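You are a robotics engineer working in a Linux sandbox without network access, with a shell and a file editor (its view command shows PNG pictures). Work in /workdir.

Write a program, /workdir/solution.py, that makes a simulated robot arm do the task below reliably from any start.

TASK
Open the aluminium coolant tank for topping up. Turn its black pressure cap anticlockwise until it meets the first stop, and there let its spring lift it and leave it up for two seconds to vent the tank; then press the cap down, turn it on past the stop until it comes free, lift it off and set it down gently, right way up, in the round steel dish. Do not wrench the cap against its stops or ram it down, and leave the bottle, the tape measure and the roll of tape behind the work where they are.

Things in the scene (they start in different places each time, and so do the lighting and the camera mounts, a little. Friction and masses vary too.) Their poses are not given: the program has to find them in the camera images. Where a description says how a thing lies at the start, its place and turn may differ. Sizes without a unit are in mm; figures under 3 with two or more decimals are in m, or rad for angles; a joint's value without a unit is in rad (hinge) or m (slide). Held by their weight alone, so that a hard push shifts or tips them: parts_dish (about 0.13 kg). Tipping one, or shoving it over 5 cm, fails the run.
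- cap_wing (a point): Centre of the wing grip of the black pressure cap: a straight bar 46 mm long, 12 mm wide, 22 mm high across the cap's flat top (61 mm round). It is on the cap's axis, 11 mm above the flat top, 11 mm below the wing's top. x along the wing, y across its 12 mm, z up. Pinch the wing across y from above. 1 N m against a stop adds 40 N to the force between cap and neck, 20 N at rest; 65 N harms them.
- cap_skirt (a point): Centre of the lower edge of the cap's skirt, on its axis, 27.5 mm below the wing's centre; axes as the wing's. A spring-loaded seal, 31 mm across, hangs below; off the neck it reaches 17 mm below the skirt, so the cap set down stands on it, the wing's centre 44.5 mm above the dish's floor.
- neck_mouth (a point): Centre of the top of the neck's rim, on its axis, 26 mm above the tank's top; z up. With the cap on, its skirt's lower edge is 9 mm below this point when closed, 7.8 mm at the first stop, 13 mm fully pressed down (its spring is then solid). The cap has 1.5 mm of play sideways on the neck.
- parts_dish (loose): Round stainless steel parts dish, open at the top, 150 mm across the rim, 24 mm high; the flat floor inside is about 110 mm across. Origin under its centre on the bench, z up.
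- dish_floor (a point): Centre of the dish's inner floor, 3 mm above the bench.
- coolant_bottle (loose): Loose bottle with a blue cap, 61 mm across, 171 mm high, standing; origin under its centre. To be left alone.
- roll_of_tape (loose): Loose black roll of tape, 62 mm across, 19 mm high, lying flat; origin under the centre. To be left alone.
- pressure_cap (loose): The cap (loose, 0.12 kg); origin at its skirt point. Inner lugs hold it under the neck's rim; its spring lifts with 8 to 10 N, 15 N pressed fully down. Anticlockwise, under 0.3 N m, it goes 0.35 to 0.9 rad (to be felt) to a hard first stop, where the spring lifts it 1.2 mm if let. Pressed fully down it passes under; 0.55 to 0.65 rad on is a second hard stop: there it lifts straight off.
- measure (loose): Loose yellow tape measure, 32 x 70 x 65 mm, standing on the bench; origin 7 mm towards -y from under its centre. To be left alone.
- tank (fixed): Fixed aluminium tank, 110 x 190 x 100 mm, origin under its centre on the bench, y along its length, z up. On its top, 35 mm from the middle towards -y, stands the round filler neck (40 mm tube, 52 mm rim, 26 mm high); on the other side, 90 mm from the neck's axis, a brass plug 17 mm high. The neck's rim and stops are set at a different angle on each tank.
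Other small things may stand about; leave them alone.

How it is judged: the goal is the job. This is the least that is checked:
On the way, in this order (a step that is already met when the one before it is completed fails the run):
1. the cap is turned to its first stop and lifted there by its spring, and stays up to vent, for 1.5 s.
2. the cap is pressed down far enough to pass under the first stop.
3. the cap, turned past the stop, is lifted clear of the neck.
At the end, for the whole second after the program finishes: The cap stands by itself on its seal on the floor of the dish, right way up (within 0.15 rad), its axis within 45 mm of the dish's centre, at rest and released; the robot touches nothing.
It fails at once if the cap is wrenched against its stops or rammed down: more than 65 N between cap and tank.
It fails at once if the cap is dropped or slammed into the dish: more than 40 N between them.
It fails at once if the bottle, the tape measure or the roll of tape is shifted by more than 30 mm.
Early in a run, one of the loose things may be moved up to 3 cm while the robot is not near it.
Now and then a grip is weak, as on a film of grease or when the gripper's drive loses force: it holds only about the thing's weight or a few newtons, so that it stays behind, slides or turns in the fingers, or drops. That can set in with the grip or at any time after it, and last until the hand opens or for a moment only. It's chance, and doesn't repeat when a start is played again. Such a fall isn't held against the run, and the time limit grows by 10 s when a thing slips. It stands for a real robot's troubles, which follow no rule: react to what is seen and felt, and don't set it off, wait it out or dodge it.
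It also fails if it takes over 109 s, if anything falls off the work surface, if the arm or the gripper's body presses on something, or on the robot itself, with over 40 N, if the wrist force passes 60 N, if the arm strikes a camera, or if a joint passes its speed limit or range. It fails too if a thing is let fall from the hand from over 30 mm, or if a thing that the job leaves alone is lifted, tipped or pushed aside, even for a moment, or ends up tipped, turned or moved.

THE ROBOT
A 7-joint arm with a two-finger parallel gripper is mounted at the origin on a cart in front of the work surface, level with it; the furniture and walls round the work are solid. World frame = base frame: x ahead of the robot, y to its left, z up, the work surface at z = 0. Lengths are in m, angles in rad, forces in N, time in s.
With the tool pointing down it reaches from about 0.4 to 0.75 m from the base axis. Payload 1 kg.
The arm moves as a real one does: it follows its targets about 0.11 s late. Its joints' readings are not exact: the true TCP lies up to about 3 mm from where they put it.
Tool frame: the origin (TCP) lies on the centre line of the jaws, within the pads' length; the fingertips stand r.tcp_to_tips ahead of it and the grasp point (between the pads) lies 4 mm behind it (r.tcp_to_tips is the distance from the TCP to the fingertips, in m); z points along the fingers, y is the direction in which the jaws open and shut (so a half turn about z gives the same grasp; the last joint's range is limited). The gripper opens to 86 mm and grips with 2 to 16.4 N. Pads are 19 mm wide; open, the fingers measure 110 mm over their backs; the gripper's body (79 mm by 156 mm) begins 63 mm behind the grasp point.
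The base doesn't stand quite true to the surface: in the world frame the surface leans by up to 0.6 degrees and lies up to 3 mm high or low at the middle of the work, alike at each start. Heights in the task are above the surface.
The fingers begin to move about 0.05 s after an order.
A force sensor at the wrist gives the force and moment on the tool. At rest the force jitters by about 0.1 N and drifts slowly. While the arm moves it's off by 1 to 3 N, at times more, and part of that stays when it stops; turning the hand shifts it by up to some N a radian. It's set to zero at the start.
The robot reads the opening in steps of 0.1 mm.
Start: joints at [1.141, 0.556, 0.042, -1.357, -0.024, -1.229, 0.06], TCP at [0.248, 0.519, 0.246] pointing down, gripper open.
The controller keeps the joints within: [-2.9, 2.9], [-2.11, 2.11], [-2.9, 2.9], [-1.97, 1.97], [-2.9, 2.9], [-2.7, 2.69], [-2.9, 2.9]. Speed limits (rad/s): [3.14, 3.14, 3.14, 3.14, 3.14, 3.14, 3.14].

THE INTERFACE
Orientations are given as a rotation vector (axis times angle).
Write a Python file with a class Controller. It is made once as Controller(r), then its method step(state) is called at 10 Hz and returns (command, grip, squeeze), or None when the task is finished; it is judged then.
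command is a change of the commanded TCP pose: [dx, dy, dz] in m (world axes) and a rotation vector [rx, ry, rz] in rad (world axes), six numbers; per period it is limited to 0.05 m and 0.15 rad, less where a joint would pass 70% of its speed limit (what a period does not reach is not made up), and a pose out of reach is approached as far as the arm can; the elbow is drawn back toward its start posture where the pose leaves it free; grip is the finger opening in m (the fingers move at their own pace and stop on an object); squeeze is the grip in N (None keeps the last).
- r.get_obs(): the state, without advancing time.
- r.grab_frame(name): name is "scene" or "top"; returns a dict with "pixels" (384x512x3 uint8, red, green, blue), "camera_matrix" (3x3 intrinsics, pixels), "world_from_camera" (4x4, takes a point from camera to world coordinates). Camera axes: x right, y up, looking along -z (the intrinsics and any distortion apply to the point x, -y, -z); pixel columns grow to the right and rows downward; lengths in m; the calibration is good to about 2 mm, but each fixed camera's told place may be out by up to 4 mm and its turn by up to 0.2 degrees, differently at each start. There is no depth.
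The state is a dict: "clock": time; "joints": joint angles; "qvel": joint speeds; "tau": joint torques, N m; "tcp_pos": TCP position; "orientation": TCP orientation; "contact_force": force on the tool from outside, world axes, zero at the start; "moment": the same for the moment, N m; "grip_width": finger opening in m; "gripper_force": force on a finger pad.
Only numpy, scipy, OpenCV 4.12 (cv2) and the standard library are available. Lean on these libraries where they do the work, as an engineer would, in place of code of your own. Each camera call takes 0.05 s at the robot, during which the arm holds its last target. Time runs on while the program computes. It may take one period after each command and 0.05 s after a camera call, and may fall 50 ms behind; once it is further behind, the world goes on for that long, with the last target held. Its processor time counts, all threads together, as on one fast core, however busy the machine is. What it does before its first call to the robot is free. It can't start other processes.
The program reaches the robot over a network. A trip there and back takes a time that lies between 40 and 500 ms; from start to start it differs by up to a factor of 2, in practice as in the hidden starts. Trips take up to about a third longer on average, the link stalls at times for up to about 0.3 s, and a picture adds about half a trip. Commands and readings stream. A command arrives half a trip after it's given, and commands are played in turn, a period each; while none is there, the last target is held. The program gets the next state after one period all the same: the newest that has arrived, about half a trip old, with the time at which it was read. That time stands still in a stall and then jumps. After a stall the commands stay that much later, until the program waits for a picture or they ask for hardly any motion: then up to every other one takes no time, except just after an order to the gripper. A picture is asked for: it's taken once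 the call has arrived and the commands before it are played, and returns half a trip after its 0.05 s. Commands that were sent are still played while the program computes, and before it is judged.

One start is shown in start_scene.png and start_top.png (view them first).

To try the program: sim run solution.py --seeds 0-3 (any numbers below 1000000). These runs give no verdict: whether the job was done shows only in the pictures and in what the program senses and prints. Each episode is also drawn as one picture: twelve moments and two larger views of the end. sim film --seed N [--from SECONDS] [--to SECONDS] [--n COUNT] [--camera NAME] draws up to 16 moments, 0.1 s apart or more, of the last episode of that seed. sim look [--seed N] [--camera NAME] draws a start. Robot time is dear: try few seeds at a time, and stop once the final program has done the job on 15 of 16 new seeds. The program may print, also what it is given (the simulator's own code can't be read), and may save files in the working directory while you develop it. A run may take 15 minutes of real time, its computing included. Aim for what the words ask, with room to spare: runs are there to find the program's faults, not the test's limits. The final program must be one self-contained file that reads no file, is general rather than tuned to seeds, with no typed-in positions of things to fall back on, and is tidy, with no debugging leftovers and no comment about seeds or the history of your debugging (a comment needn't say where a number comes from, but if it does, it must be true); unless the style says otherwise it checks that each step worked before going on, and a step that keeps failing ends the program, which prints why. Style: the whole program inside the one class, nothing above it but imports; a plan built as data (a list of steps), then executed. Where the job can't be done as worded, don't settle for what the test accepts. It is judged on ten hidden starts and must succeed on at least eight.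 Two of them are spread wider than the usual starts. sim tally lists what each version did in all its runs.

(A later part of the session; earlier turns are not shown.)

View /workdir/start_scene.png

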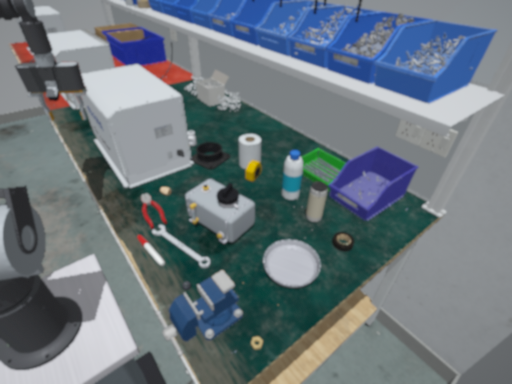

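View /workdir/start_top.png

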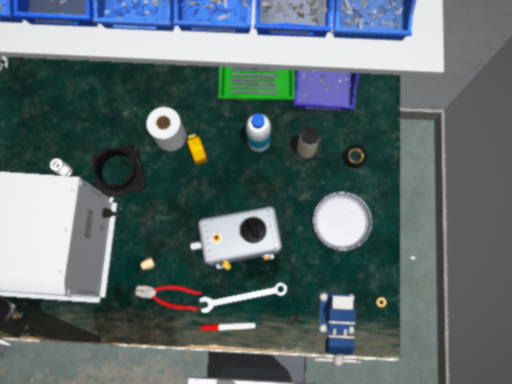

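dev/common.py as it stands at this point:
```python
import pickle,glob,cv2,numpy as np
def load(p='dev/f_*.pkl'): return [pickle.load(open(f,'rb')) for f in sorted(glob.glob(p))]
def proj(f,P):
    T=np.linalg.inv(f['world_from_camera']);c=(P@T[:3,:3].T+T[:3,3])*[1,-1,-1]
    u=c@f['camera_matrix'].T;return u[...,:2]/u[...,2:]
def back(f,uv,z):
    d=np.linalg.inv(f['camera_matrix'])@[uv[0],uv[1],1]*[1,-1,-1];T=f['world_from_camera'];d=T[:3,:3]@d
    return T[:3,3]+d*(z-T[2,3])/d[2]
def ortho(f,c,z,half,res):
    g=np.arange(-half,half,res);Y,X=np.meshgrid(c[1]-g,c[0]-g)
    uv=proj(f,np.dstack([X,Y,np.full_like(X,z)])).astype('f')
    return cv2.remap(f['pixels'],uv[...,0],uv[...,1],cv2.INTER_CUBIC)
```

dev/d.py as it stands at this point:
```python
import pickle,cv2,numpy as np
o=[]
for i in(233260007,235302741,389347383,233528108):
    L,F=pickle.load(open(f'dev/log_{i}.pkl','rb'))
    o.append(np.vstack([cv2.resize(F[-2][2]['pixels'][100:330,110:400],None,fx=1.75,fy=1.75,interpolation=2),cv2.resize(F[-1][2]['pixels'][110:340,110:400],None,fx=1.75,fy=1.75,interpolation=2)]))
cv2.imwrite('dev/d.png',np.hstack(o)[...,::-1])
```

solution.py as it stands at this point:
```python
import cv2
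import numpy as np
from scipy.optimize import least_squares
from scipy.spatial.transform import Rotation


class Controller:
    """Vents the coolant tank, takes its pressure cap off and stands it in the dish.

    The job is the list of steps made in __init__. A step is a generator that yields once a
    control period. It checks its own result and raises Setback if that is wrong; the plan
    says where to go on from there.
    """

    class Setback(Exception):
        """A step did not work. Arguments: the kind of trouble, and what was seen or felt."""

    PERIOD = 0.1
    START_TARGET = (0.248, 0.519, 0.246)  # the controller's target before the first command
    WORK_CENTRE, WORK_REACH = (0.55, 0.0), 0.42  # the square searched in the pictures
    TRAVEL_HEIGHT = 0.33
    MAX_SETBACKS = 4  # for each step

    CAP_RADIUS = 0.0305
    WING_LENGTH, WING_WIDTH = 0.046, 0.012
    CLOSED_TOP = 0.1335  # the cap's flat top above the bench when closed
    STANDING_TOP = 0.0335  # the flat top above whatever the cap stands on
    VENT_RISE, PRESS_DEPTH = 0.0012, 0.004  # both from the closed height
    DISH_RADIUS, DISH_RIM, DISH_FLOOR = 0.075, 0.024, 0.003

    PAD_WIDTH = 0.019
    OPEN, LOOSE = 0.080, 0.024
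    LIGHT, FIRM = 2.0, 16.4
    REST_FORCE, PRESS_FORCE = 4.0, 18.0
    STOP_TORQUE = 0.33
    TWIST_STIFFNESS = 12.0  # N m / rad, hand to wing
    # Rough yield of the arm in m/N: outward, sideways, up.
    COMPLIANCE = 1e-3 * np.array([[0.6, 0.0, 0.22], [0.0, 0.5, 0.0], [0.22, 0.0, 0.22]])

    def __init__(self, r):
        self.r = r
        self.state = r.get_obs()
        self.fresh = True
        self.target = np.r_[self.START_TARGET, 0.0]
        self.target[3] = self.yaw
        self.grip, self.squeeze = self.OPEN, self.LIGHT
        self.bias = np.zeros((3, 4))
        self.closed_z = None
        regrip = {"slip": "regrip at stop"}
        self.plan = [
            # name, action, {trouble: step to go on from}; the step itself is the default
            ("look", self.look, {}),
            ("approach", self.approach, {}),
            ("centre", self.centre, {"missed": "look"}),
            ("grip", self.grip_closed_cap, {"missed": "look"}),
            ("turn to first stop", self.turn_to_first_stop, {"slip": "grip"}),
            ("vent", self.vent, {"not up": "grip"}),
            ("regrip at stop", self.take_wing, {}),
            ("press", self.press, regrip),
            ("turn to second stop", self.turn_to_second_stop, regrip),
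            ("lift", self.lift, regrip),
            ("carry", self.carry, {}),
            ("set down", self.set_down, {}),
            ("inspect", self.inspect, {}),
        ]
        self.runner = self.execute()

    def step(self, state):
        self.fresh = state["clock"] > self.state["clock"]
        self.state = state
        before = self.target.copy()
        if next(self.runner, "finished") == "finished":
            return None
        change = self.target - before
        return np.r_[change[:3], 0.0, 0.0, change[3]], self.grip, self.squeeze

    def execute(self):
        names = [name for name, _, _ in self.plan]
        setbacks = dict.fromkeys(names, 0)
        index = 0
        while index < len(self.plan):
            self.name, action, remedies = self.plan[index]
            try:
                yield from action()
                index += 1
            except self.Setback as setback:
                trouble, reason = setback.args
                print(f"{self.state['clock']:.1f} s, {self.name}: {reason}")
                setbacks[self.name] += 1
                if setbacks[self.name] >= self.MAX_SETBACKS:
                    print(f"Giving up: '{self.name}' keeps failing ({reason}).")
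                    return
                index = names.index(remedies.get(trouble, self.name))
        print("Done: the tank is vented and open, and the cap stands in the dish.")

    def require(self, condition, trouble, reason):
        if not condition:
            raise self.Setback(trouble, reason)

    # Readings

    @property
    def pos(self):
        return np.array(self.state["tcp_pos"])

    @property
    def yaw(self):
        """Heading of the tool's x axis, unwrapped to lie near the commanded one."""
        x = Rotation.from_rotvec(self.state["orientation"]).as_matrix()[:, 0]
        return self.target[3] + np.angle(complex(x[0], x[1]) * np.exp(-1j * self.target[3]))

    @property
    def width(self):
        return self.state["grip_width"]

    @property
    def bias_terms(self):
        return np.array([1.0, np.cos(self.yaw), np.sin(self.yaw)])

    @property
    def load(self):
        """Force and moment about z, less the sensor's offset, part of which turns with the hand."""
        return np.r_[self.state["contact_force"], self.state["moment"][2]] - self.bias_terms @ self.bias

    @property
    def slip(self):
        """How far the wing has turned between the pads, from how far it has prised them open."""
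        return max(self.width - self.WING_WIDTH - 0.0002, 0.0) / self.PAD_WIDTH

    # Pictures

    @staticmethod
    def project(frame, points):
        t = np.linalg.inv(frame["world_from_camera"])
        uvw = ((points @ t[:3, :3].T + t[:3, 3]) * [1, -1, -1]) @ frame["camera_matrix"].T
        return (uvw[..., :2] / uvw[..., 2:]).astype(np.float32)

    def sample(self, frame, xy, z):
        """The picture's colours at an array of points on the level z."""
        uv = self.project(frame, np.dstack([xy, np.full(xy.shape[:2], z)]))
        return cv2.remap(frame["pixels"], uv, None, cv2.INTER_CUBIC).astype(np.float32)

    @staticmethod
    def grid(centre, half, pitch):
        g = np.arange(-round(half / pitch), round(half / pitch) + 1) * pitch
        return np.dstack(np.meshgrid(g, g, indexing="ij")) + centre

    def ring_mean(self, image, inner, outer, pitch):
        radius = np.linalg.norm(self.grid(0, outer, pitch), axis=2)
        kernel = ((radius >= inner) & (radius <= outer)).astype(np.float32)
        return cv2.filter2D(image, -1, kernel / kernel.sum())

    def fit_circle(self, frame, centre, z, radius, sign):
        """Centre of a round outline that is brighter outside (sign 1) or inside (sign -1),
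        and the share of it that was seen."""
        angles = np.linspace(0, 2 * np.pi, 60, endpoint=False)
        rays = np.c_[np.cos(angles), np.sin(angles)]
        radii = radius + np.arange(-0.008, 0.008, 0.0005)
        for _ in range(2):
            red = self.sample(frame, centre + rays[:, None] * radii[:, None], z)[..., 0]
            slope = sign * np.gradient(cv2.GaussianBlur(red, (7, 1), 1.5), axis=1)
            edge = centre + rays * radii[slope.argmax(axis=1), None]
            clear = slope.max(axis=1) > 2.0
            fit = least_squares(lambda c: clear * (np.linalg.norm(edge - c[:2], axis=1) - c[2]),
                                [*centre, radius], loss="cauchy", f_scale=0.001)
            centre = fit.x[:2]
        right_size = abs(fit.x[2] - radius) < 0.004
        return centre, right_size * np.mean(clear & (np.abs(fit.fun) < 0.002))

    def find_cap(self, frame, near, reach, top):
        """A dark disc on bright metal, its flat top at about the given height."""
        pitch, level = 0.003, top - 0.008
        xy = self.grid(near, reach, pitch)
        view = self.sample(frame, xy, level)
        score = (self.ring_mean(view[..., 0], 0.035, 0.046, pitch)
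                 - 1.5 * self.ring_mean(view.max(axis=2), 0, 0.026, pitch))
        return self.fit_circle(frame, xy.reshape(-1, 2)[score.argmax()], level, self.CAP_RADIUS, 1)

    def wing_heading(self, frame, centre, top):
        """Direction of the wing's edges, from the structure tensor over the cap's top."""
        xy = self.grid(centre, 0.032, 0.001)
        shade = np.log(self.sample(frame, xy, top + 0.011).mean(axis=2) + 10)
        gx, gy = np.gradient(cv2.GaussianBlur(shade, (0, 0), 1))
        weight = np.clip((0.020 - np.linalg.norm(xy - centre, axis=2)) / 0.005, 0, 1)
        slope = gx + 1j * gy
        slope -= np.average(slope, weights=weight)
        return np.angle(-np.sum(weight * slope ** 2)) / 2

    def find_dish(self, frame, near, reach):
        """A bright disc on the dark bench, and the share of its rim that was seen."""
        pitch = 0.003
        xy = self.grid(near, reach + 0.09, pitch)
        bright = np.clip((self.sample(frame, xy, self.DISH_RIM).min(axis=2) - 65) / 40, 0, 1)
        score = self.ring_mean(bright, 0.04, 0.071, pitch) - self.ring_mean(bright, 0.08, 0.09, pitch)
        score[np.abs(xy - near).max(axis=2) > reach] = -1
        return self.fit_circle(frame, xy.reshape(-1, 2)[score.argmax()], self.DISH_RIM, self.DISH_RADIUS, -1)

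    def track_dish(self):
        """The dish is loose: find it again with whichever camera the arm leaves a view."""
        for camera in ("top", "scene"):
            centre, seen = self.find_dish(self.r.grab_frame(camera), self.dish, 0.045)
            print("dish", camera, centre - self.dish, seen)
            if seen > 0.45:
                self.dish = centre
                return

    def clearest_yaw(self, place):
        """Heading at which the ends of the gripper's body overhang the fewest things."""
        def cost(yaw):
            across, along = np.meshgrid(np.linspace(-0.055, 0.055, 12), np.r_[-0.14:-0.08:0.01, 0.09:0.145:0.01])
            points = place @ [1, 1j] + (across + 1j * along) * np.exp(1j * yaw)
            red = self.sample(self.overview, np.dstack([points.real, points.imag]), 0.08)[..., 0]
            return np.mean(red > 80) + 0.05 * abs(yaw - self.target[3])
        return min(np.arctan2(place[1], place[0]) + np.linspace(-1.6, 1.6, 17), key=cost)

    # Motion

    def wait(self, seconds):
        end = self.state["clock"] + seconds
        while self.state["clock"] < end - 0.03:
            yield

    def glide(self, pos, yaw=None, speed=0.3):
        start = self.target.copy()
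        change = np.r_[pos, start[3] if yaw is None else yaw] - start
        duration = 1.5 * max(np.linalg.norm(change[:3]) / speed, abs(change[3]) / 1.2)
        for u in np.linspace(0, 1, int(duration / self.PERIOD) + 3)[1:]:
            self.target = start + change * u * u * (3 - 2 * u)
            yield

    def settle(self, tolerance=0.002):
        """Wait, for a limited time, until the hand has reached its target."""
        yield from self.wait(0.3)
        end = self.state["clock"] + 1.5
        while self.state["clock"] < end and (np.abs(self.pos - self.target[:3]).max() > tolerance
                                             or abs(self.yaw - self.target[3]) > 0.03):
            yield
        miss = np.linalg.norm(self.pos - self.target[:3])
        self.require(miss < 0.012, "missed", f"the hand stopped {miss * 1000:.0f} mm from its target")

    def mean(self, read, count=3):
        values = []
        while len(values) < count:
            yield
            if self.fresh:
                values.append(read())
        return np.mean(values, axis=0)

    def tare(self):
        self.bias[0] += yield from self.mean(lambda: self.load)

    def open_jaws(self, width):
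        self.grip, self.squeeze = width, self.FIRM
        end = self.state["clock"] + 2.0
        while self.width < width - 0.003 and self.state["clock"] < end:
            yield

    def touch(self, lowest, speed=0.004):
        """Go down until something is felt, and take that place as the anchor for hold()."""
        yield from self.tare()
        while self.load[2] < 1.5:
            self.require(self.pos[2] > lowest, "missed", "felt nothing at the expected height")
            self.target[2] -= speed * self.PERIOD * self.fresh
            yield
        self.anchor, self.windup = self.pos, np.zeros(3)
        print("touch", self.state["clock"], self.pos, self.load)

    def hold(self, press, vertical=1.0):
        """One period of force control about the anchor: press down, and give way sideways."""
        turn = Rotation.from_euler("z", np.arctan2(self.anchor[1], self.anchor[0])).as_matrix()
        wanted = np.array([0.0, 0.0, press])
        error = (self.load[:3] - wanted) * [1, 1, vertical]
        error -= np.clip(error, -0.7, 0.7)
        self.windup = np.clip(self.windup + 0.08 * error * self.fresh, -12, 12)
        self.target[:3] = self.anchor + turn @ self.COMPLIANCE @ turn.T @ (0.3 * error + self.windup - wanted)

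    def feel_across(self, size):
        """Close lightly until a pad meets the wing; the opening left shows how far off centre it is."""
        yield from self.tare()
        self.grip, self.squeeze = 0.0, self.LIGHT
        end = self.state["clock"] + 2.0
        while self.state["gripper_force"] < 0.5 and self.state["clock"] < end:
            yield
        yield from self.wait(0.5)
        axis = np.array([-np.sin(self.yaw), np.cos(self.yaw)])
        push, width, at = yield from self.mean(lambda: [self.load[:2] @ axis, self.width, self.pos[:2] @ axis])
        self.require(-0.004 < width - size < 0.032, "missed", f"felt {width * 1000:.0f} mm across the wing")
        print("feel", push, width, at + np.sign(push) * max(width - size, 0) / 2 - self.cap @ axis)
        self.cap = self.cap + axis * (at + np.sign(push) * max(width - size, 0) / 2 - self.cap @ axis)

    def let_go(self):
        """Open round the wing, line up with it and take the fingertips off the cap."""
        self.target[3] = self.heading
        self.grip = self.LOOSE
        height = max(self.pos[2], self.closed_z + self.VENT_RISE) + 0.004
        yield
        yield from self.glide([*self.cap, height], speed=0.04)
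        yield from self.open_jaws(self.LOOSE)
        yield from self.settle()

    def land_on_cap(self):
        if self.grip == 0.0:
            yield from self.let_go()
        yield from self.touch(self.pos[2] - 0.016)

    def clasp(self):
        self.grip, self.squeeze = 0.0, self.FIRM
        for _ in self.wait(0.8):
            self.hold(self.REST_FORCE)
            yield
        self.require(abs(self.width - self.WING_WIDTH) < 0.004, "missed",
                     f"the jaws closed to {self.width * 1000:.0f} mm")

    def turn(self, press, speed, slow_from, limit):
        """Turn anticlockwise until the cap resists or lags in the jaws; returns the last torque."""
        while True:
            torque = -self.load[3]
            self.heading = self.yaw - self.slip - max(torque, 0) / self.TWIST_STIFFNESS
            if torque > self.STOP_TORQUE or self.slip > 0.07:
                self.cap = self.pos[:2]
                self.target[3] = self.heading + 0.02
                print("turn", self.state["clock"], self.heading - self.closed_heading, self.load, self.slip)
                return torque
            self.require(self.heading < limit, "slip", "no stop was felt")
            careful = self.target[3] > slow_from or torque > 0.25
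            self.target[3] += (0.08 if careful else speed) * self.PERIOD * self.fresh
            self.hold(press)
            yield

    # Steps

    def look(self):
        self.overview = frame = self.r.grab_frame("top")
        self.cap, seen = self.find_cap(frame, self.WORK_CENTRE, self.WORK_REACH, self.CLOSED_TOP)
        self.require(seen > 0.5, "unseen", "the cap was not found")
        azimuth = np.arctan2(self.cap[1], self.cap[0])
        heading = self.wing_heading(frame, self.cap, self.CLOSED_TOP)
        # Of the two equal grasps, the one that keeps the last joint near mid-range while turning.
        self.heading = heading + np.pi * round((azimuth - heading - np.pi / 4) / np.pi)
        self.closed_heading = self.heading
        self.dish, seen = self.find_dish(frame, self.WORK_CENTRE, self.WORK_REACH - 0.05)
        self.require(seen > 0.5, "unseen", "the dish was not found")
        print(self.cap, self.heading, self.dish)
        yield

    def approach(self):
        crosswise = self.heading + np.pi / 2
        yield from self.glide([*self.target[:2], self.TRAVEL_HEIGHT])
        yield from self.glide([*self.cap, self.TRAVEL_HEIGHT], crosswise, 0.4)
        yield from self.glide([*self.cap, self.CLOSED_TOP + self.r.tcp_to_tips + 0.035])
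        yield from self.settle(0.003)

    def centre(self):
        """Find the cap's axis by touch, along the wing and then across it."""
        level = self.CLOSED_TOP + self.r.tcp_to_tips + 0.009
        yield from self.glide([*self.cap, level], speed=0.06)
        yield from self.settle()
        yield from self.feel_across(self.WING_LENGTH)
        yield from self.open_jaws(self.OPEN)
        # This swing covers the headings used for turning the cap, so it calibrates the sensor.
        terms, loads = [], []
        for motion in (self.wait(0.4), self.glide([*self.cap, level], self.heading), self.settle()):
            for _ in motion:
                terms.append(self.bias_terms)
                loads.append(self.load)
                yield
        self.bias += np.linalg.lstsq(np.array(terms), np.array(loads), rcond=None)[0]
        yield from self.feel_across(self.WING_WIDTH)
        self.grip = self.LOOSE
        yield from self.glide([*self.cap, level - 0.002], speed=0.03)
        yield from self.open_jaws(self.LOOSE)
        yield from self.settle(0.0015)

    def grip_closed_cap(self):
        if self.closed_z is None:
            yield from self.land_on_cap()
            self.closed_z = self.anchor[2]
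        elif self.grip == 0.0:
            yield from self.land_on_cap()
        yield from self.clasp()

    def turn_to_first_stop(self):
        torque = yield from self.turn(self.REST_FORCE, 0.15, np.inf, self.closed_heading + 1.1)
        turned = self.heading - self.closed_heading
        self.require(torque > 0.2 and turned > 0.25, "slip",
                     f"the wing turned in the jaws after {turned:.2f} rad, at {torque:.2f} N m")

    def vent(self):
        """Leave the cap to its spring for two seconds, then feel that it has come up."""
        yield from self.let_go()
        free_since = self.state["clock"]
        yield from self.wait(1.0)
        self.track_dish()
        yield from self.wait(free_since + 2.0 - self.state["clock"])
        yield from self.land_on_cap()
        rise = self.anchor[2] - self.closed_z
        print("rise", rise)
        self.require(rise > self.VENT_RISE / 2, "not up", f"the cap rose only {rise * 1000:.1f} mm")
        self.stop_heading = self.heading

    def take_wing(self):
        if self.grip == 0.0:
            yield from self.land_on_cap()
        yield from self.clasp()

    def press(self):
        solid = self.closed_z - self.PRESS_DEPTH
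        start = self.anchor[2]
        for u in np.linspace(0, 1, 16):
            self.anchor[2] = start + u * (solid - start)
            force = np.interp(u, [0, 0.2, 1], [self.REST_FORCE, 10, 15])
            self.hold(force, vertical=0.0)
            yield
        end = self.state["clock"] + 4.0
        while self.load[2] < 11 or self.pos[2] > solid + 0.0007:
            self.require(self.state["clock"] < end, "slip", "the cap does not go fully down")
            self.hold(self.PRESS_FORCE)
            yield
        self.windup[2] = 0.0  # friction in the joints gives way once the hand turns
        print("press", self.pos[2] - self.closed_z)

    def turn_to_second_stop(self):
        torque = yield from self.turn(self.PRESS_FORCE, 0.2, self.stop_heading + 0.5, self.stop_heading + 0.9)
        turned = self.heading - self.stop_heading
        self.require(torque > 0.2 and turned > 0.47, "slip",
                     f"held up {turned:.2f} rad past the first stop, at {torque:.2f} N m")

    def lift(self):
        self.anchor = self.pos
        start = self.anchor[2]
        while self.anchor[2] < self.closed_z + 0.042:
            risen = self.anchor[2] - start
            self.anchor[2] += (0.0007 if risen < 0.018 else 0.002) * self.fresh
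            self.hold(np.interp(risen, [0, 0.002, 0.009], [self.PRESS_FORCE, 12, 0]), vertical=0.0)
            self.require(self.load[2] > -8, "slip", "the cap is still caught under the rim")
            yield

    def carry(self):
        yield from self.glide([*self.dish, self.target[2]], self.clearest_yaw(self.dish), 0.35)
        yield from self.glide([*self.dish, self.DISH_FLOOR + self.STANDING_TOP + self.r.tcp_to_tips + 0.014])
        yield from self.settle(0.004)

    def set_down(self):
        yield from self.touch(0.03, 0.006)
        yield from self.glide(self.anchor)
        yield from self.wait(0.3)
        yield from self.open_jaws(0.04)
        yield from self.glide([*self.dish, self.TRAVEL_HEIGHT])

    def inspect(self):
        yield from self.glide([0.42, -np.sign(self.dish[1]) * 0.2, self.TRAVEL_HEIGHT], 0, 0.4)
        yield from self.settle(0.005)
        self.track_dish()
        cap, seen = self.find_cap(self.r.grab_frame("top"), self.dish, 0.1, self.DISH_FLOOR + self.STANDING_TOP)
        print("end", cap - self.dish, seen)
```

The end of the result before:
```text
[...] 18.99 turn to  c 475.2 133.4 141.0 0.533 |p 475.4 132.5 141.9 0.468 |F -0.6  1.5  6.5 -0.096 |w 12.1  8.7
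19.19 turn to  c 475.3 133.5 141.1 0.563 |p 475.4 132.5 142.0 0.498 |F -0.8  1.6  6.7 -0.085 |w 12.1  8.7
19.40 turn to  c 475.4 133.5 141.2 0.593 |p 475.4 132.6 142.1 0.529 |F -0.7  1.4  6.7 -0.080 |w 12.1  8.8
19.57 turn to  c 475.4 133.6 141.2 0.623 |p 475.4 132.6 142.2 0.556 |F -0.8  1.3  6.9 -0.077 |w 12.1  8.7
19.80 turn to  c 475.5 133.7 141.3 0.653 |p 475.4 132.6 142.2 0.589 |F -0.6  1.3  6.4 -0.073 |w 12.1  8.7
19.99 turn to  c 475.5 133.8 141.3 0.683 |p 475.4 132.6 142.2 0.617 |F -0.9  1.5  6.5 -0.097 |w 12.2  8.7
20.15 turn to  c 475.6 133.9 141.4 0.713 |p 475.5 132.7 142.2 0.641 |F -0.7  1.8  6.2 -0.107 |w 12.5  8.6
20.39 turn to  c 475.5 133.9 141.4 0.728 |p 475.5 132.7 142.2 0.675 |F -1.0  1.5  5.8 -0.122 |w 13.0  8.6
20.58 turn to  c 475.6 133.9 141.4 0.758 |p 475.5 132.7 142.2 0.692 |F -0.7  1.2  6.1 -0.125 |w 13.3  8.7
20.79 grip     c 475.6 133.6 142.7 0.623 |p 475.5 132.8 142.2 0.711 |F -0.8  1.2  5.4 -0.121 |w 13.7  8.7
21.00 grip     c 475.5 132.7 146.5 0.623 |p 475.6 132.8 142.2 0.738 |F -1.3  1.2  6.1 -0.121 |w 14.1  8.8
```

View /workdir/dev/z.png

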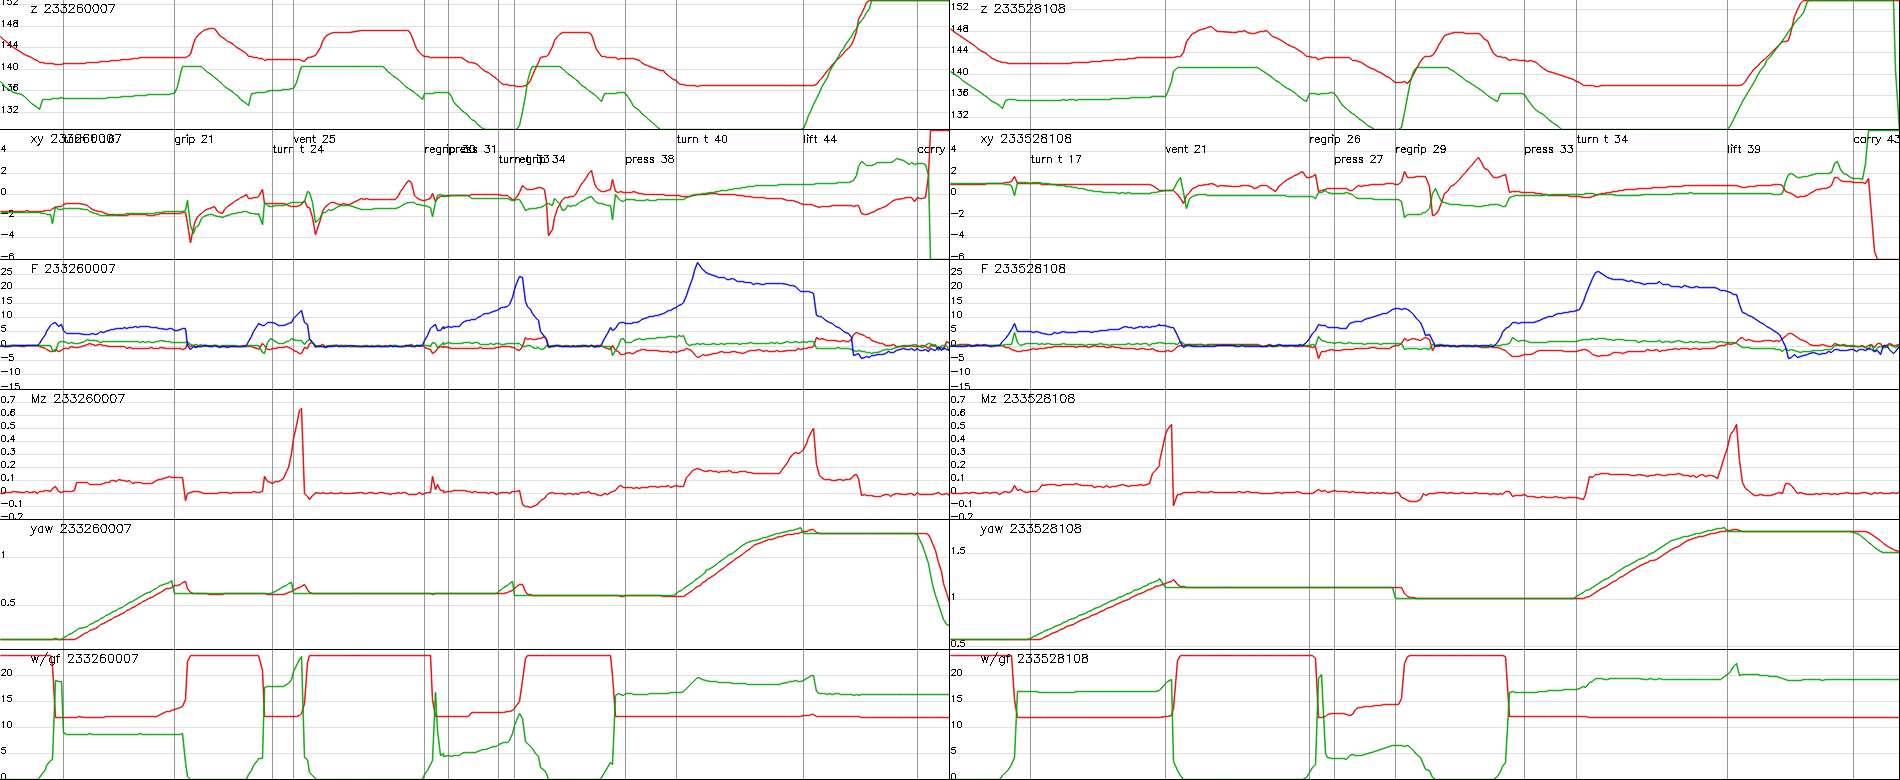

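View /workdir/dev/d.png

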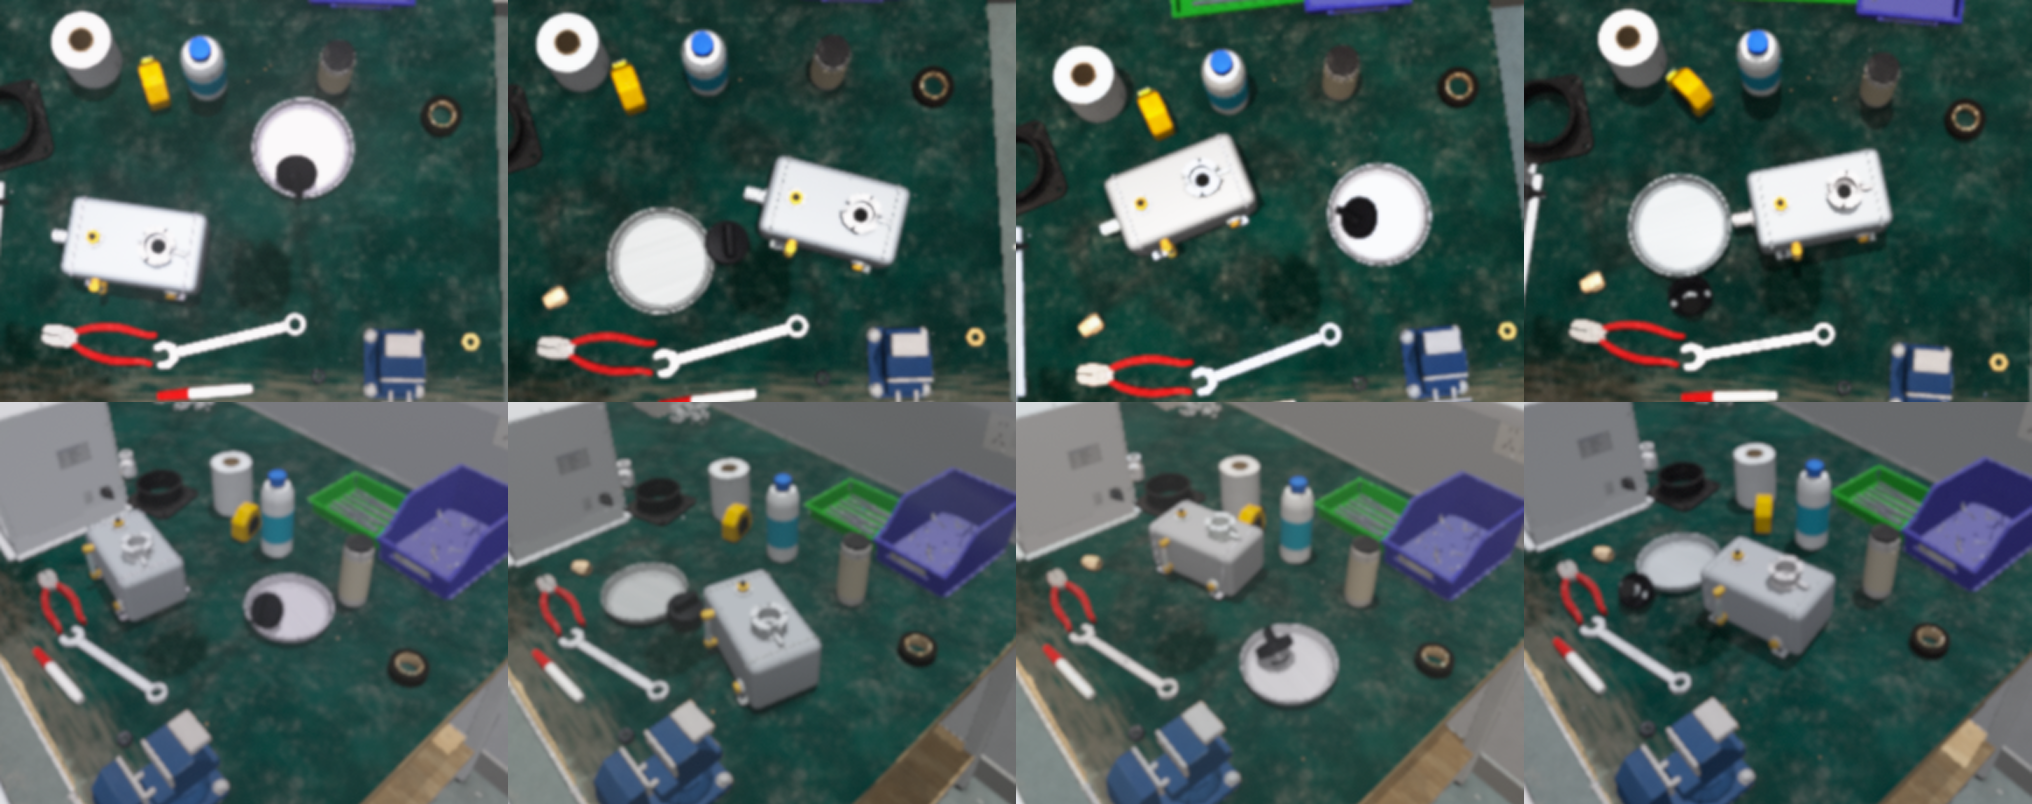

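```bash
cd /workdir; python3 - <<'E'
s=open('solution.py').read()
def rep(a,b,n=1):
    global s
    assert s.count(a)>=1,a
    s=s.replace(a,b)
def between(a,b,new):
    global s
    i=s.index(a);j=s.index(b,i) if b else len(s)
    s=s[:i]+new+s[j:]

rep("MAX_SETBACKS = 4","MAX_SETBACKS = 5")
rep('''    REST_FORCE, PRESS_FORCE = 4.0, 18.0
''','''    WEAK = 11.0  # a firm grip with less pad force than this has given way
    REST_FORCE, PRESS_FORCE = 4.0, 17.0
''')
between('        self.closed_z = None','        self.runner','''        self.name = ""  # of the running step

        self.overview = None  # top picture of the work with the cap still on
        self.dish = self.cap = self.neck = None  # horizontal places
        self.sight_error = None  # where the neck was felt, less where it was seen
        self.heading = self.stop_heading = None  # of the wing: now, and at the first stop
        self.closed_z = self.clear_z = None  # hand heights: on the closed cap, just off the cap
        self.cap_top = self.CLOSED_TOP
        self.free = False  # the neck's rim no longer holds the cap
        self.anchor = self.windup = None  # force control, see hold()

        regrip = {"slip": "grip again", "missed": "inspect", "lost": "inspect"}
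        self.plan = [
            # Name, action, {outcome: step to go on from}.
            # By default "ok" leads to the next step and any trouble repeats the step.
            ("look", self.look, {}),
            ("approach", self.approach, {"missed": "look"}),
            ("centre", self.centre, {"missed": "look"}),
            ("grip", self.take_wing, {"missed": "look"}),
            ("turn to first stop", self.turn_to_first_stop, {"slip": "grip"}),
            ("vent", self.vent, {"not up": "grip"}),
            ("grip again", self.take_wing, regrip),
            ("press", self.press, regrip),
            ("turn to second stop", self.turn_to_second_stop, regrip),
            ("lift", self.lift, regrip),
            ("carry", self.carry, {"lost": "inspect"}),
            ("set down", self.set_down, {"lost": "inspect", "missed": "inspect"}),
            ("inspect", self.inspect, {"ok": "end", "astray": "fetch"}),
            ("fetch", self.fetch, {"ok": "grip again", "missed": "inspect"}),
        ]
''')
between('    def execute','    def require','''    def execute(self):
        names = [name for name, _, _ in self.plan] + ["end"]
        setbacks = dict.fromkeys(names, 0)
        index = 0
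        while names[index] != "end":
            self.name, action, routes = self.plan[index]
            try:
                yield from action()
                following = routes.get("ok", names[index + 1])
            except self.Setback as setback:
                trouble, reason = setback.args
                print(f"{self.state['clock']:.1f} s, {self.name}: {reason}")
                setbacks[self.name] += 1
                if setbacks[self.name] >= self.MAX_SETBACKS:
                    print(f"Giving up: '{self.name}' keeps failing: {reason}.")
                    yield from self.stand_back()
                    return
                following = routes.get(trouble, self.name)
            index = names.index(following)
        print("Done: the tank is vented and open, and the cap stands in the dish.")

''')
between('    def sample','    @staticmethod\n    def grid','''    def sample(self, frame, xy, z):
        """The picture's values at an array of points on the level z."""
        uv = self.project(frame, np.dstack([xy, np.full(xy.shape[:2], z)]))
        return cv2.remap(frame["pixels"], uv, None, cv2.INTER_CUBIC).astype(np.float32)

    @staticmethod
    def on_level(frame, xy, z, level):
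        """Where the camera's ray through a point at height z meets another level."""
        eye = frame["world_from_camera"][:3, 3]
        return eye[:2] + (xy - eye[:2]) * (eye[2] - level) / (eye[2] - z)

    @staticmethod
    def blackness(frame):
        """The frame with, for pixels, how much each looks like the cap: dark, yet not bench green."""
        rgb = frame["pixels"].astype(np.float32)
        green = (rgb[..., 1] - rgb[..., 0]) / (rgb[..., 1] + rgb[..., 0] + 10)
        black = np.clip((170 - rgb.max(axis=2)) / 80, 0, 1) * np.clip((0.22 - np.abs(green)) / 0.16, 0, 1)
        return dict(frame, pixels=black)

''')
rep('''        """Centre of a round outline that is brighter outside (sign 1) or inside (sign -1),
        and the share of it that was seen."""''','''        """Centre of a round outline in a one-channel frame, brighter outside (sign 1) or inside
        (sign -1), and the share of the outline that was seen."""''')
rep('''            red = self.sample(frame, centre + rays[:, None] * radii[:, None], z)[..., 0]
            slope = sign * np.gradient(cv2.GaussianBlur(red, (7, 1), 1.5), axis=1)''','''            profiles = self.sample(frame, centre + rays[:, None] * radii[:, None], z)
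            slope = sign * np.gradient(cv2.GaussianBlur(profiles, (7, 1), 1.5), axis=1)''')
rep("slope.max(axis=1) > 2.0","slope.max(axis=1) > 0.008")
rep('''    @staticmethod
    def blackness''','''    @staticmethod
    def redness(frame):
        """The frame with its red channel alone, in which metal stands out from the bench."""
        return dict(frame, pixels=frame["pixels"][..., 0].astype(np.float32) / 255)

    @staticmethod
    def blackness''')
between('    def find_cap','    def wing_heading','''    def find_closed_cap(self, frame):
        """A dark disc on the bright tank, and the share of its outline that was seen."""
        pitch, level = 0.003, self.CLOSED_TOP - self.HALF_SKIRT
        xy = self.grid(self.WORK_CENTRE, self.WORK_REACH, pitch)
        view = self.sample(frame, xy, level)
        score = (self.ring_mean(view[..., 0], 0.035, 0.046, pitch)
                 - 1.5 * self.ring_mean(view.max(axis=2), 0, 0.026, pitch))
        return self.fit_circle(self.redness(frame), xy.reshape(-1, 2)[score.argmax()], level, self.CAP_RADIUS, 1)

    def find_loose_cap(self, frame):
        """A black disc on the neck, or where none was at first: its place, the height of its
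        top, and the share of its outline that is round."""
        pitch, high = 0.003, self.CLOSED_TOP - self.HALF_SKIRT
        xy = self.grid(self.WORK_CENTRE, self.WORK_REACH, pitch)
        neck, black = self.neck - self.sight_error, self.blackness(frame)
        old = self.sample(self.blackness(self.overview), xy, high) * (np.linalg.norm(xy - neck, axis=2) > 0.04)
        score = self.ring_mean(self.sample(black, xy, high) - 0.7 * old, 0, 0.028, pitch)
        self.require(score.max() > 0.5, "unseen", "the cap is nowhere to be seen")
        cap = xy.reshape(-1, 2)[score.argmax()]
        beside = self.sample(self.redness(self.overview), np.linspace(neck, cap, 20)[None], high)[0]
        beside = beside[np.linspace(0, np.linalg.norm(cap - neck), 20) > 0.036]
        if beside.size == 0:
            top = self.CLOSED_TOP + self.FREE_RISE
        elif beside.min() > 0.3:  # metal all the way from the neck: on the tank
            top = self.TANK_TOP + self.STANDING_TOP
        else:
            top = self.DISH_FLOOR + self.STANDING_TOP
        level = top - self.HALF_SKIRT
        cap, seen = self.fit_circle(black, self.on_level(frame, cap, high, level), level, self.CAP_RADIUS, -1)
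        return cap, top, seen

''')
rep('''        return self.fit_circle(frame, xy.reshape(-1, 2)[score.argmax()], self.DISH_RIM, self.DISH_RADIUS, -1)''','''        best = xy.reshape(-1, 2)[score.argmax()]
        return self.fit_circle(self.redness(frame), best, self.DISH_RIM, self.DISH_RADIUS, -1)''')
rep('''    CAP_RADIUS = 0.0305
''','''    TANK_TOP = 0.100
    CAP_RADIUS, HALF_SKIRT = 0.0305, 0.008
''')
rep('''    VENT_RISE, PRESS_DEPTH = 0.0012, 0.004  # both from the closed height
''','''    VENT_RISE, FREE_RISE, PRESS_DEPTH = 0.0012, 0.0045, 0.004  # all from the closed height
''')
between('    def clearest_yaw','    # Motion','''    def clearest_yaw(self, place):
        """Heading at which the gripper's body and its bracket overhang the fewest bright things."""
        side = np.linspace(-0.055, 0.055, 12)[:, None]
        out = np.linspace(0.085, 0.135, 6)
        outline = np.vstack([side + 1j * out, side - 1j * out, 0.6j * side - out])
        red = self.redness(self.overview)

        def cost(yaw):
            points = complex(*place) + outline * np.exp(1j * yaw)
            clutter = self.sample(red, np.dstack([points.real, points.imag]), 0.08) > 0.3
            return clutter.mean() + 0.05 * abs(yaw - self.target[3])

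        return min(np.arctan2(place[1], place[0]) + np.linspace(-1.6, 1.6, 17), key=cost)

''')
between('    def let_go',None,'''    def let_go(self):
        """Open round the wing, line up with it and take the fingertips off the cap."""
        if self.pos[2] > self.clear_z:
            yield from self.glide([*self.cap, self.clear_z], speed=0.03)
            yield from self.wait(0.3)
        self.target[3] = self.heading
        self.grip = self.LOOSE
        yield from self.glide([*self.cap, self.clear_z], speed=0.04)
        yield from self.open_jaws(self.LOOSE)
        yield from self.settle()

    def land_on_cap(self):
        """Rest the fingertips on the cap's flat top, one on each side of the wing."""
        yield from self.touch(self.cap_top + self.r.tcp_to_tips - 0.012)
        self.clear_z = self.anchor[2] + 0.005
        if self.closed_z is None:
            self.closed_z = self.anchor[2]
        if self.stop_heading is not None:
            self.free = not -0.01 < self.anchor[2] - self.closed_z < (self.VENT_RISE + self.FREE_RISE) / 2
            self.free |= np.linalg.norm(self.cap - self.neck) > 0.02

    def check_grip(self):
        force = self.state["gripper_force"]
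        self.require(force > self.WEAK, "slip", f"the grip has weakened to {force:.0f} N")

    def check_held(self):
        self.require(self.width > self.WING_WIDTH - 0.004, "lost", "the cap has slipped out of the jaws")

    def turn(self, press, speed, slow_from, span):
        """Turn anticlockwise until the cap meets a stop, which must come within the span."""
        start, torques = self.heading, []
        while True:
            torque = -self.load[3]
            torques.append(torque)
            self.heading = max(start, self.yaw - self.slip - max(torque, 0) / self.TWIST_STIFFNESS)
            if torque > self.STOP_TORQUE or self.slip > 0.07:
                break
            self.require(self.heading < start + span, "slip", "no stop was felt")
            careful = self.target[3] > slow_from or torque > 0.25
            self.target[3] += (0.08 if careful else speed) * self.PERIOD * self.fresh
            self.hold(press)
            yield
        self.cap = self.pos[:2]
        self.target[3] = self.heading + 0.02
        print("turn", self.state["clock"], self.heading - start, self.load, self.slip)
        # Slick pads are prised open below STOP_TORQUE; a stop still shows as a rise in torque.
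        stopped = torque > min(self.STOP_TORQUE, max(0.24, np.median(torques) + 0.08))
        self.require(stopped, "slip", f"the wing turned in the jaws at {torque:.2f} N m")

    def stand_back(self):
        """Open, rise and return to above the start, out of the cameras' way."""
        self.grip = max(self.grip, self.LOOSE)
        yield from self.glide(self.target[:3] + [0, 0, 0.02], speed=0.06)
        yield from self.glide([*self.target[:2], self.TRAVEL_HEIGHT])
        self.grip = self.OPEN
        x, y, _ = self.START_TARGET
        yield from self.glide([x, y, self.TRAVEL_HEIGHT], np.arctan2(y, x), 0.45)

    def go_above_cap(self, yaw):
        yield from self.glide([*self.target[:2], self.TRAVEL_HEIGHT])
        yield from self.glide([*self.cap, self.TRAVEL_HEIGHT], yaw, 0.4)
        yield from self.glide([*self.cap, self.cap_top + self.r.tcp_to_tips + 0.035])
        yield from self.settle(0.003)

    # Steps

    def look(self):
        if self.overview is not None:
            yield from self.stand_back()
        self.overview = frame = self.r.grab_frame("top")
        self.cap, seen = self.find_closed_cap(frame)
        self.require(seen > 0.5, "unseen", "the cap was not found")
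        self.dish, seen = self.find_dish(frame, self.WORK_CENTRE, self.WORK_REACH - 0.05)
        self.require(seen > 0.5, "unseen", "the dish was not found")
        # Of the two equal grasps, the one that keeps the last joint near mid-range while turning.
        heading = self.wing_heading(frame, self.cap, self.CLOSED_TOP)
        azimuth = np.arctan2(self.cap[1], self.cap[0])
        self.heading = heading + np.pi * round((azimuth - np.pi / 4 - heading) / np.pi)
        print(self.cap, self.heading, self.dish)

    def approach(self):
        yield from self.go_above_cap(self.heading + np.pi / 2)

    def centre(self):
        """Find the cap's axis by touch, along the wing and then across it."""
        seen_at = self.cap
        level = self.CLOSED_TOP + self.r.tcp_to_tips + 0.009
        yield from self.glide([*self.cap, level], speed=0.06)
        yield from self.settle()
        yield from self.feel_across(self.WING_LENGTH)
        yield from self.open_jaws(self.OPEN)
        # This swing covers the headings used for turning the cap, so it calibrates the sensor.
        terms, loads = [], []
        for motion in (self.wait(0.4), self.glide([*self.cap, level], self.heading), self.settle()):
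            for _ in motion:
                terms.append(self.bias_terms)
                loads.append(self.load)
                yield
        self.bias += np.linalg.lstsq(np.array(terms), np.array(loads), rcond=None)[0]
        yield from self.feel_across(self.WING_WIDTH)
        self.neck, self.sight_error = self.cap, self.cap - seen_at
        self.grip = self.LOOSE
        yield from self.glide([*self.cap, level - 0.002], speed=0.03)
        yield from self.open_jaws(self.LOOSE)
        yield from self.settle(0.0015)
        yield from self.land_on_cap()

    def take_wing(self):
        """Pinch the wing firmly, first letting go of an earlier grip."""
        if self.grip == 0.0:
            yield from self.let_go()
            yield from self.land_on_cap()
        self.grip, self.squeeze = 0.0, self.FIRM
        closed_at = None
        end = self.state["clock"] + 2.0
        while self.state["clock"] < end:
            if closed_at is None and self.width < self.WING_WIDTH + 0.002:
                closed_at = self.state["clock"]
                end = closed_at + 0.4
            self.hold(self.REST_FORCE)
            yield
        self.require(abs(self.width - self.WING_WIDTH) < 0.006, "missed",
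                     f"the jaws closed to {self.width * 1000:.0f} mm")
        self.check_grip()

    def turn_to_first_stop(self):
        yield from self.turn(self.REST_FORCE, 0.14, np.inf, 1.15)

    def vent(self):
        """Leave the cap to its spring for two seconds, then feel that it has come up."""
        yield from self.let_go()
        end = self.state["clock"] + 2.0
        yield from self.wait(1.0)
        self.track_dish()
        yield from self.wait(end - self.state["clock"])
        yield from self.land_on_cap()
        rise = self.anchor[2] - self.closed_z
        print("rise", rise)
        self.require(rise > self.VENT_RISE / 2, "not up", f"the cap rose only {rise * 1000:.1f} mm")
        self.stop_heading = self.heading

    def press(self):
        """Push the cap down until its spring is solid."""
        if self.free:
            return
        start, solid = self.anchor[2], self.closed_z - self.PRESS_DEPTH
        for u in np.linspace(0, 1, 16):
            self.anchor[2] = start + u * (solid - start)
            self.hold(np.interp(u, [0, 0.2, 1], [self.REST_FORCE, 10, 15]), vertical=0.0)
            yield
        end = self.state["clock"] + 4.0
        while self.load[2] < (11 if self.pos[2] < solid + 0.0007 else self.PRESS_FORCE - 1):
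            self.require(self.state["clock"] < end, "slip", "the cap does not go fully down")
            self.hold(self.PRESS_FORCE)
            yield
        self.windup[2] = 0.0  # it was spent on joint friction, which gives way once the hand turns
        print("press", self.pos[2] - self.closed_z)

    def turn_to_second_stop(self):
        if self.free:
            return
        self.clear_z = self.closed_z + self.FREE_RISE + 0.005
        yield from self.turn(self.PRESS_FORCE, 0.2, self.stop_heading + 0.5, 1.0)
        turned = self.heading - self.stop_heading
        self.require(turned > 0.47, "slip", f"the cap is held up {turned:.2f} rad past the first stop")

    def lift(self):
        """Draw the cap straight up, slowly until its lugs are past the rim."""
        self.anchor = self.pos
        start = self.anchor[2]
        pressed = 0.0 if self.free else 1.0
        while (risen := self.anchor[2] - start) < 0.036:
            self.check_held()
            if risen < 0.024:  # it can still be put back for a new grip
                self.check_grip()
            self.require(self.load[2] > -8, "slip", "the cap is caught under the rim")
            self.anchor[2] += (0.0007 if risen < 0.018 else 0.002) * self.fresh
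            self.hold(pressed * np.interp(risen, [0, 0.002, 0.009], [self.PRESS_FORCE, 12, 0]), vertical=0.0)
            yield
        yield from self.glide([*self.target[:2], self.closed_z + 0.05], speed=0.15)
        yield from self.settle(0.006)
        self.check_held()

    def carry(self):
        standing = self.DISH_FLOOR + self.STANDING_TOP + self.r.tcp_to_tips
        yaw = self.clearest_yaw(self.dish)
        # It stops high enough for a cap that has slid down in the jaws.
        for goal in ([*self.dish, self.target[2]], [*self.dish, standing + 0.022]):
            for _ in self.glide(goal, yaw, 0.35):
                self.check_held()
                yield
        yield from self.settle(0.004)

    def set_down(self):
        self.check_held()
        yield from self.touch(self.DISH_FLOOR + self.STANDING_TOP - 0.006, 0.009)
        yield from self.glide(self.anchor)
        yield from self.wait(0.4)
        yield from self.open_jaws(self.LOOSE + 0.008)

    def inspect(self):
        """See from above where the cap is; the job is done if it stands well inside the dish."""
        yield from self.stand_back()
        self.track_dish()
        frame = self.r.grab_frame("top")
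        cap, self.cap_top, seen = self.find_loose_cap(frame)
        self.require(seen > 0.7, "tipped", "the cap lies on its side or upside down, where I cannot grip it")
        self.heading = self.wing_heading(frame, cap, self.cap_top)
        self.cap = cap + self.sight_error
        off = np.linalg.norm(cap - self.dish)
        print("end", off, seen, self.cap_top)
        self.require(off < 0.03, "astray", f"the cap stands {off * 1000:.0f} mm from the dish's centre")

    def fetch(self):
        """Come down on a cap that stayed on the neck or came to stand elsewhere."""
        on_neck = np.linalg.norm(self.cap - self.neck) < 0.02
        usual = self.stop_heading + 0.6 if on_neck else np.arctan2(self.cap[1], self.cap[0])
        self.heading += np.pi * round((usual - self.heading) / np.pi)
        self.grip = self.LOOSE + 0.008
        yield from self.go_above_cap(self.heading)
        yield from self.glide([*self.cap, self.cap_top + self.r.tcp_to_tips + 0.012], speed=0.04)
        yield from self.settle()
        yield from self.land_on_cap()
''')
open('solution.py','w').write(s)
E
cat > dev/t.py <<'E'
import sys,pickle,time;sys.path[:0]=['.','dev']
from solution import *
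from common import load
D=load()
class R:
    tcp_to_tips=.008
    def get_obs(s): return D[0]['obs']
for d in D:
    c=Controller(R());f=d['top'][0];print(c.find_closed_cap(f),c.find_dish(f,c.WORK_CENTRE,.37))
    c.overview=f;c.neck=c.find_closed_cap(f)[0];c.sight_error=np.zeros(2);print('    ',c.find_loose_cap(d['top'][1]))
for i in(233260007,235302741,389347383,233528108,121955231,75566939,74531168,74704380):
    L,F=pickle.load(open(f'dev/log_{i}.pkl','rb'));T=[f[2] for f in F if f[0]=='top']
    c=Controller(R());c.overview=T[0];c.neck=c.find_closed_cap(T[0])[0];c.sight_error=np.zeros(2)
    t=time.process_time()
    try: print(c.find_loose_cap(T[-1]),time.process_time()-t)
    except Exception as e: print(e)
E
python3 dev/t.py
```

```text
(array([ 0.56958231, -0.09435559]), np.float64(0.85)) (array([0.578977, 0.234637]), np.float64(1.0))
     (array([ 0.56773581, -0.09275236]), 0.138, np.float64(0.75))
(array([0.58021445, 0.15036721]), np.float64(0.7333333333333333)) (array([ 0.53057194, -0.10822742]), np.float64(1.0))
     (array([0.57822001, 0.14778217]), 0.138, np.float64(0.8))
(array([0.51692513, 0.12971996]), np.float64(0.9166666666666666)) (array([ 0.51895699, -0.10922182]), np.float64(0.9833333333333333))
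     (array([0.5161315, 0.1271282]), 0.138, np.float64(0.9166666666666666))
(array([ 0.56052446, -0.20148091]), np.float64(1.0)) (array([0.54612375, 0.23471585]), np.float64(1.0))
     (array([ 0.56008403, -0.20114315]), 0.138, np.float64(1.0))
(array([0.49966925, 0.12441058]), np.float64(0.9833333333333333)) (array([ 0.543651  , -0.20420961]), np.float64(0.9666666666666667))
     (array([0.4989795 , 0.12382592]), 0.138, np.float64(1.0))
(array([ 0.4966981 , -0.18455158]), np.float64(0.9166666666666666)) (array([0.58511889, 0.10580991]), np.float64(0.9666666666666667))
     (array([ 0.49623898, -0.18350288]), 0.138, np.float64(0.9833333333333333))
(array([0.47404355, 0.13249411]), np.float64(1.0)) (array([ 0.61350087, -0.06381846]), np.float64(1.0))
     (array([0.47307111, 0.13195574]), 0.138, np.float64(1.0))
(array([ 0.52180697, -0.1401686 ]), np.float64(0.9666666666666667)) (array([0.48598869, 0.14327539]), np.float64(0.9666666666666667))
     (array([ 0.52118181, -0.13977468]), 0.138, np.float64(1.0))
(array([0.59671199, 0.09897956]), np.float64(1.0)) (array([ 0.52357477, -0.14948773]), np.float64(0.9833333333333333))
     (array([0.59603782, 0.09888835]), 0.138, np.float64(1.0))
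(array([0.49007663, 0.01546456]), np.float64(1.0)) (array([ 0.61290567, -0.18879296]), np.float64(1.0))
     (array([0.48969956, 0.01545362]), 0.138, np.float64(1.0))
(array([ 0.57282029, -0.06668278]), np.float64(0.9333333333333333)) (array([0.50961681, 0.16205548]), np.float64(0.95))
     (array([ 0.57083573, -0.06671744]), 0.138, np.float64(0.9333333333333333))
(array([0.48007552, 0.16369429]), np.float64(1.0)) (array([ 0.49992052, -0.19429651]), np.float64(1.0))
     (array([0.47860837, 0.16248104]), 0.138, np.float64(1.0))
(array([ 0.59327576, -0.05648751]), 0.036500000000000005, np.float64(0.9333333333333333)) 0.12160085099999929
(array([0.49444056, 0.04183707]), 0.036500000000000005, np.float64(0.9)) 0.10762312200000057
(array([ 0.53540046, -0.11694364]), 0.036500000000000005, np.float64(0.7166666666666667)) 0.12239408100000038
(array([0.41972785, 0.1400802 ]), 0.036500000000000005, np.float64(0.8333333333333334)) 0.11587660100000008
(array([0.46349455, 0.29791178]), 0.036500000000000005, np.float64(0.3)) 0.11937854600000009
(array([ 0.46180493, -0.2888966 ]), 0.036500000000000005, np.float64(0.26666666666666666)) 0.11949359100000123
(array([0.44069047, 0.3026979 ]), 0.036500000000000005, np.float64(0.4)) 0.11023942699999978
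(array([ 0.47575782, -0.28914217]), 0.036500000000000005, np.float64(0.21666666666666667)) 0.11697214600000017
```

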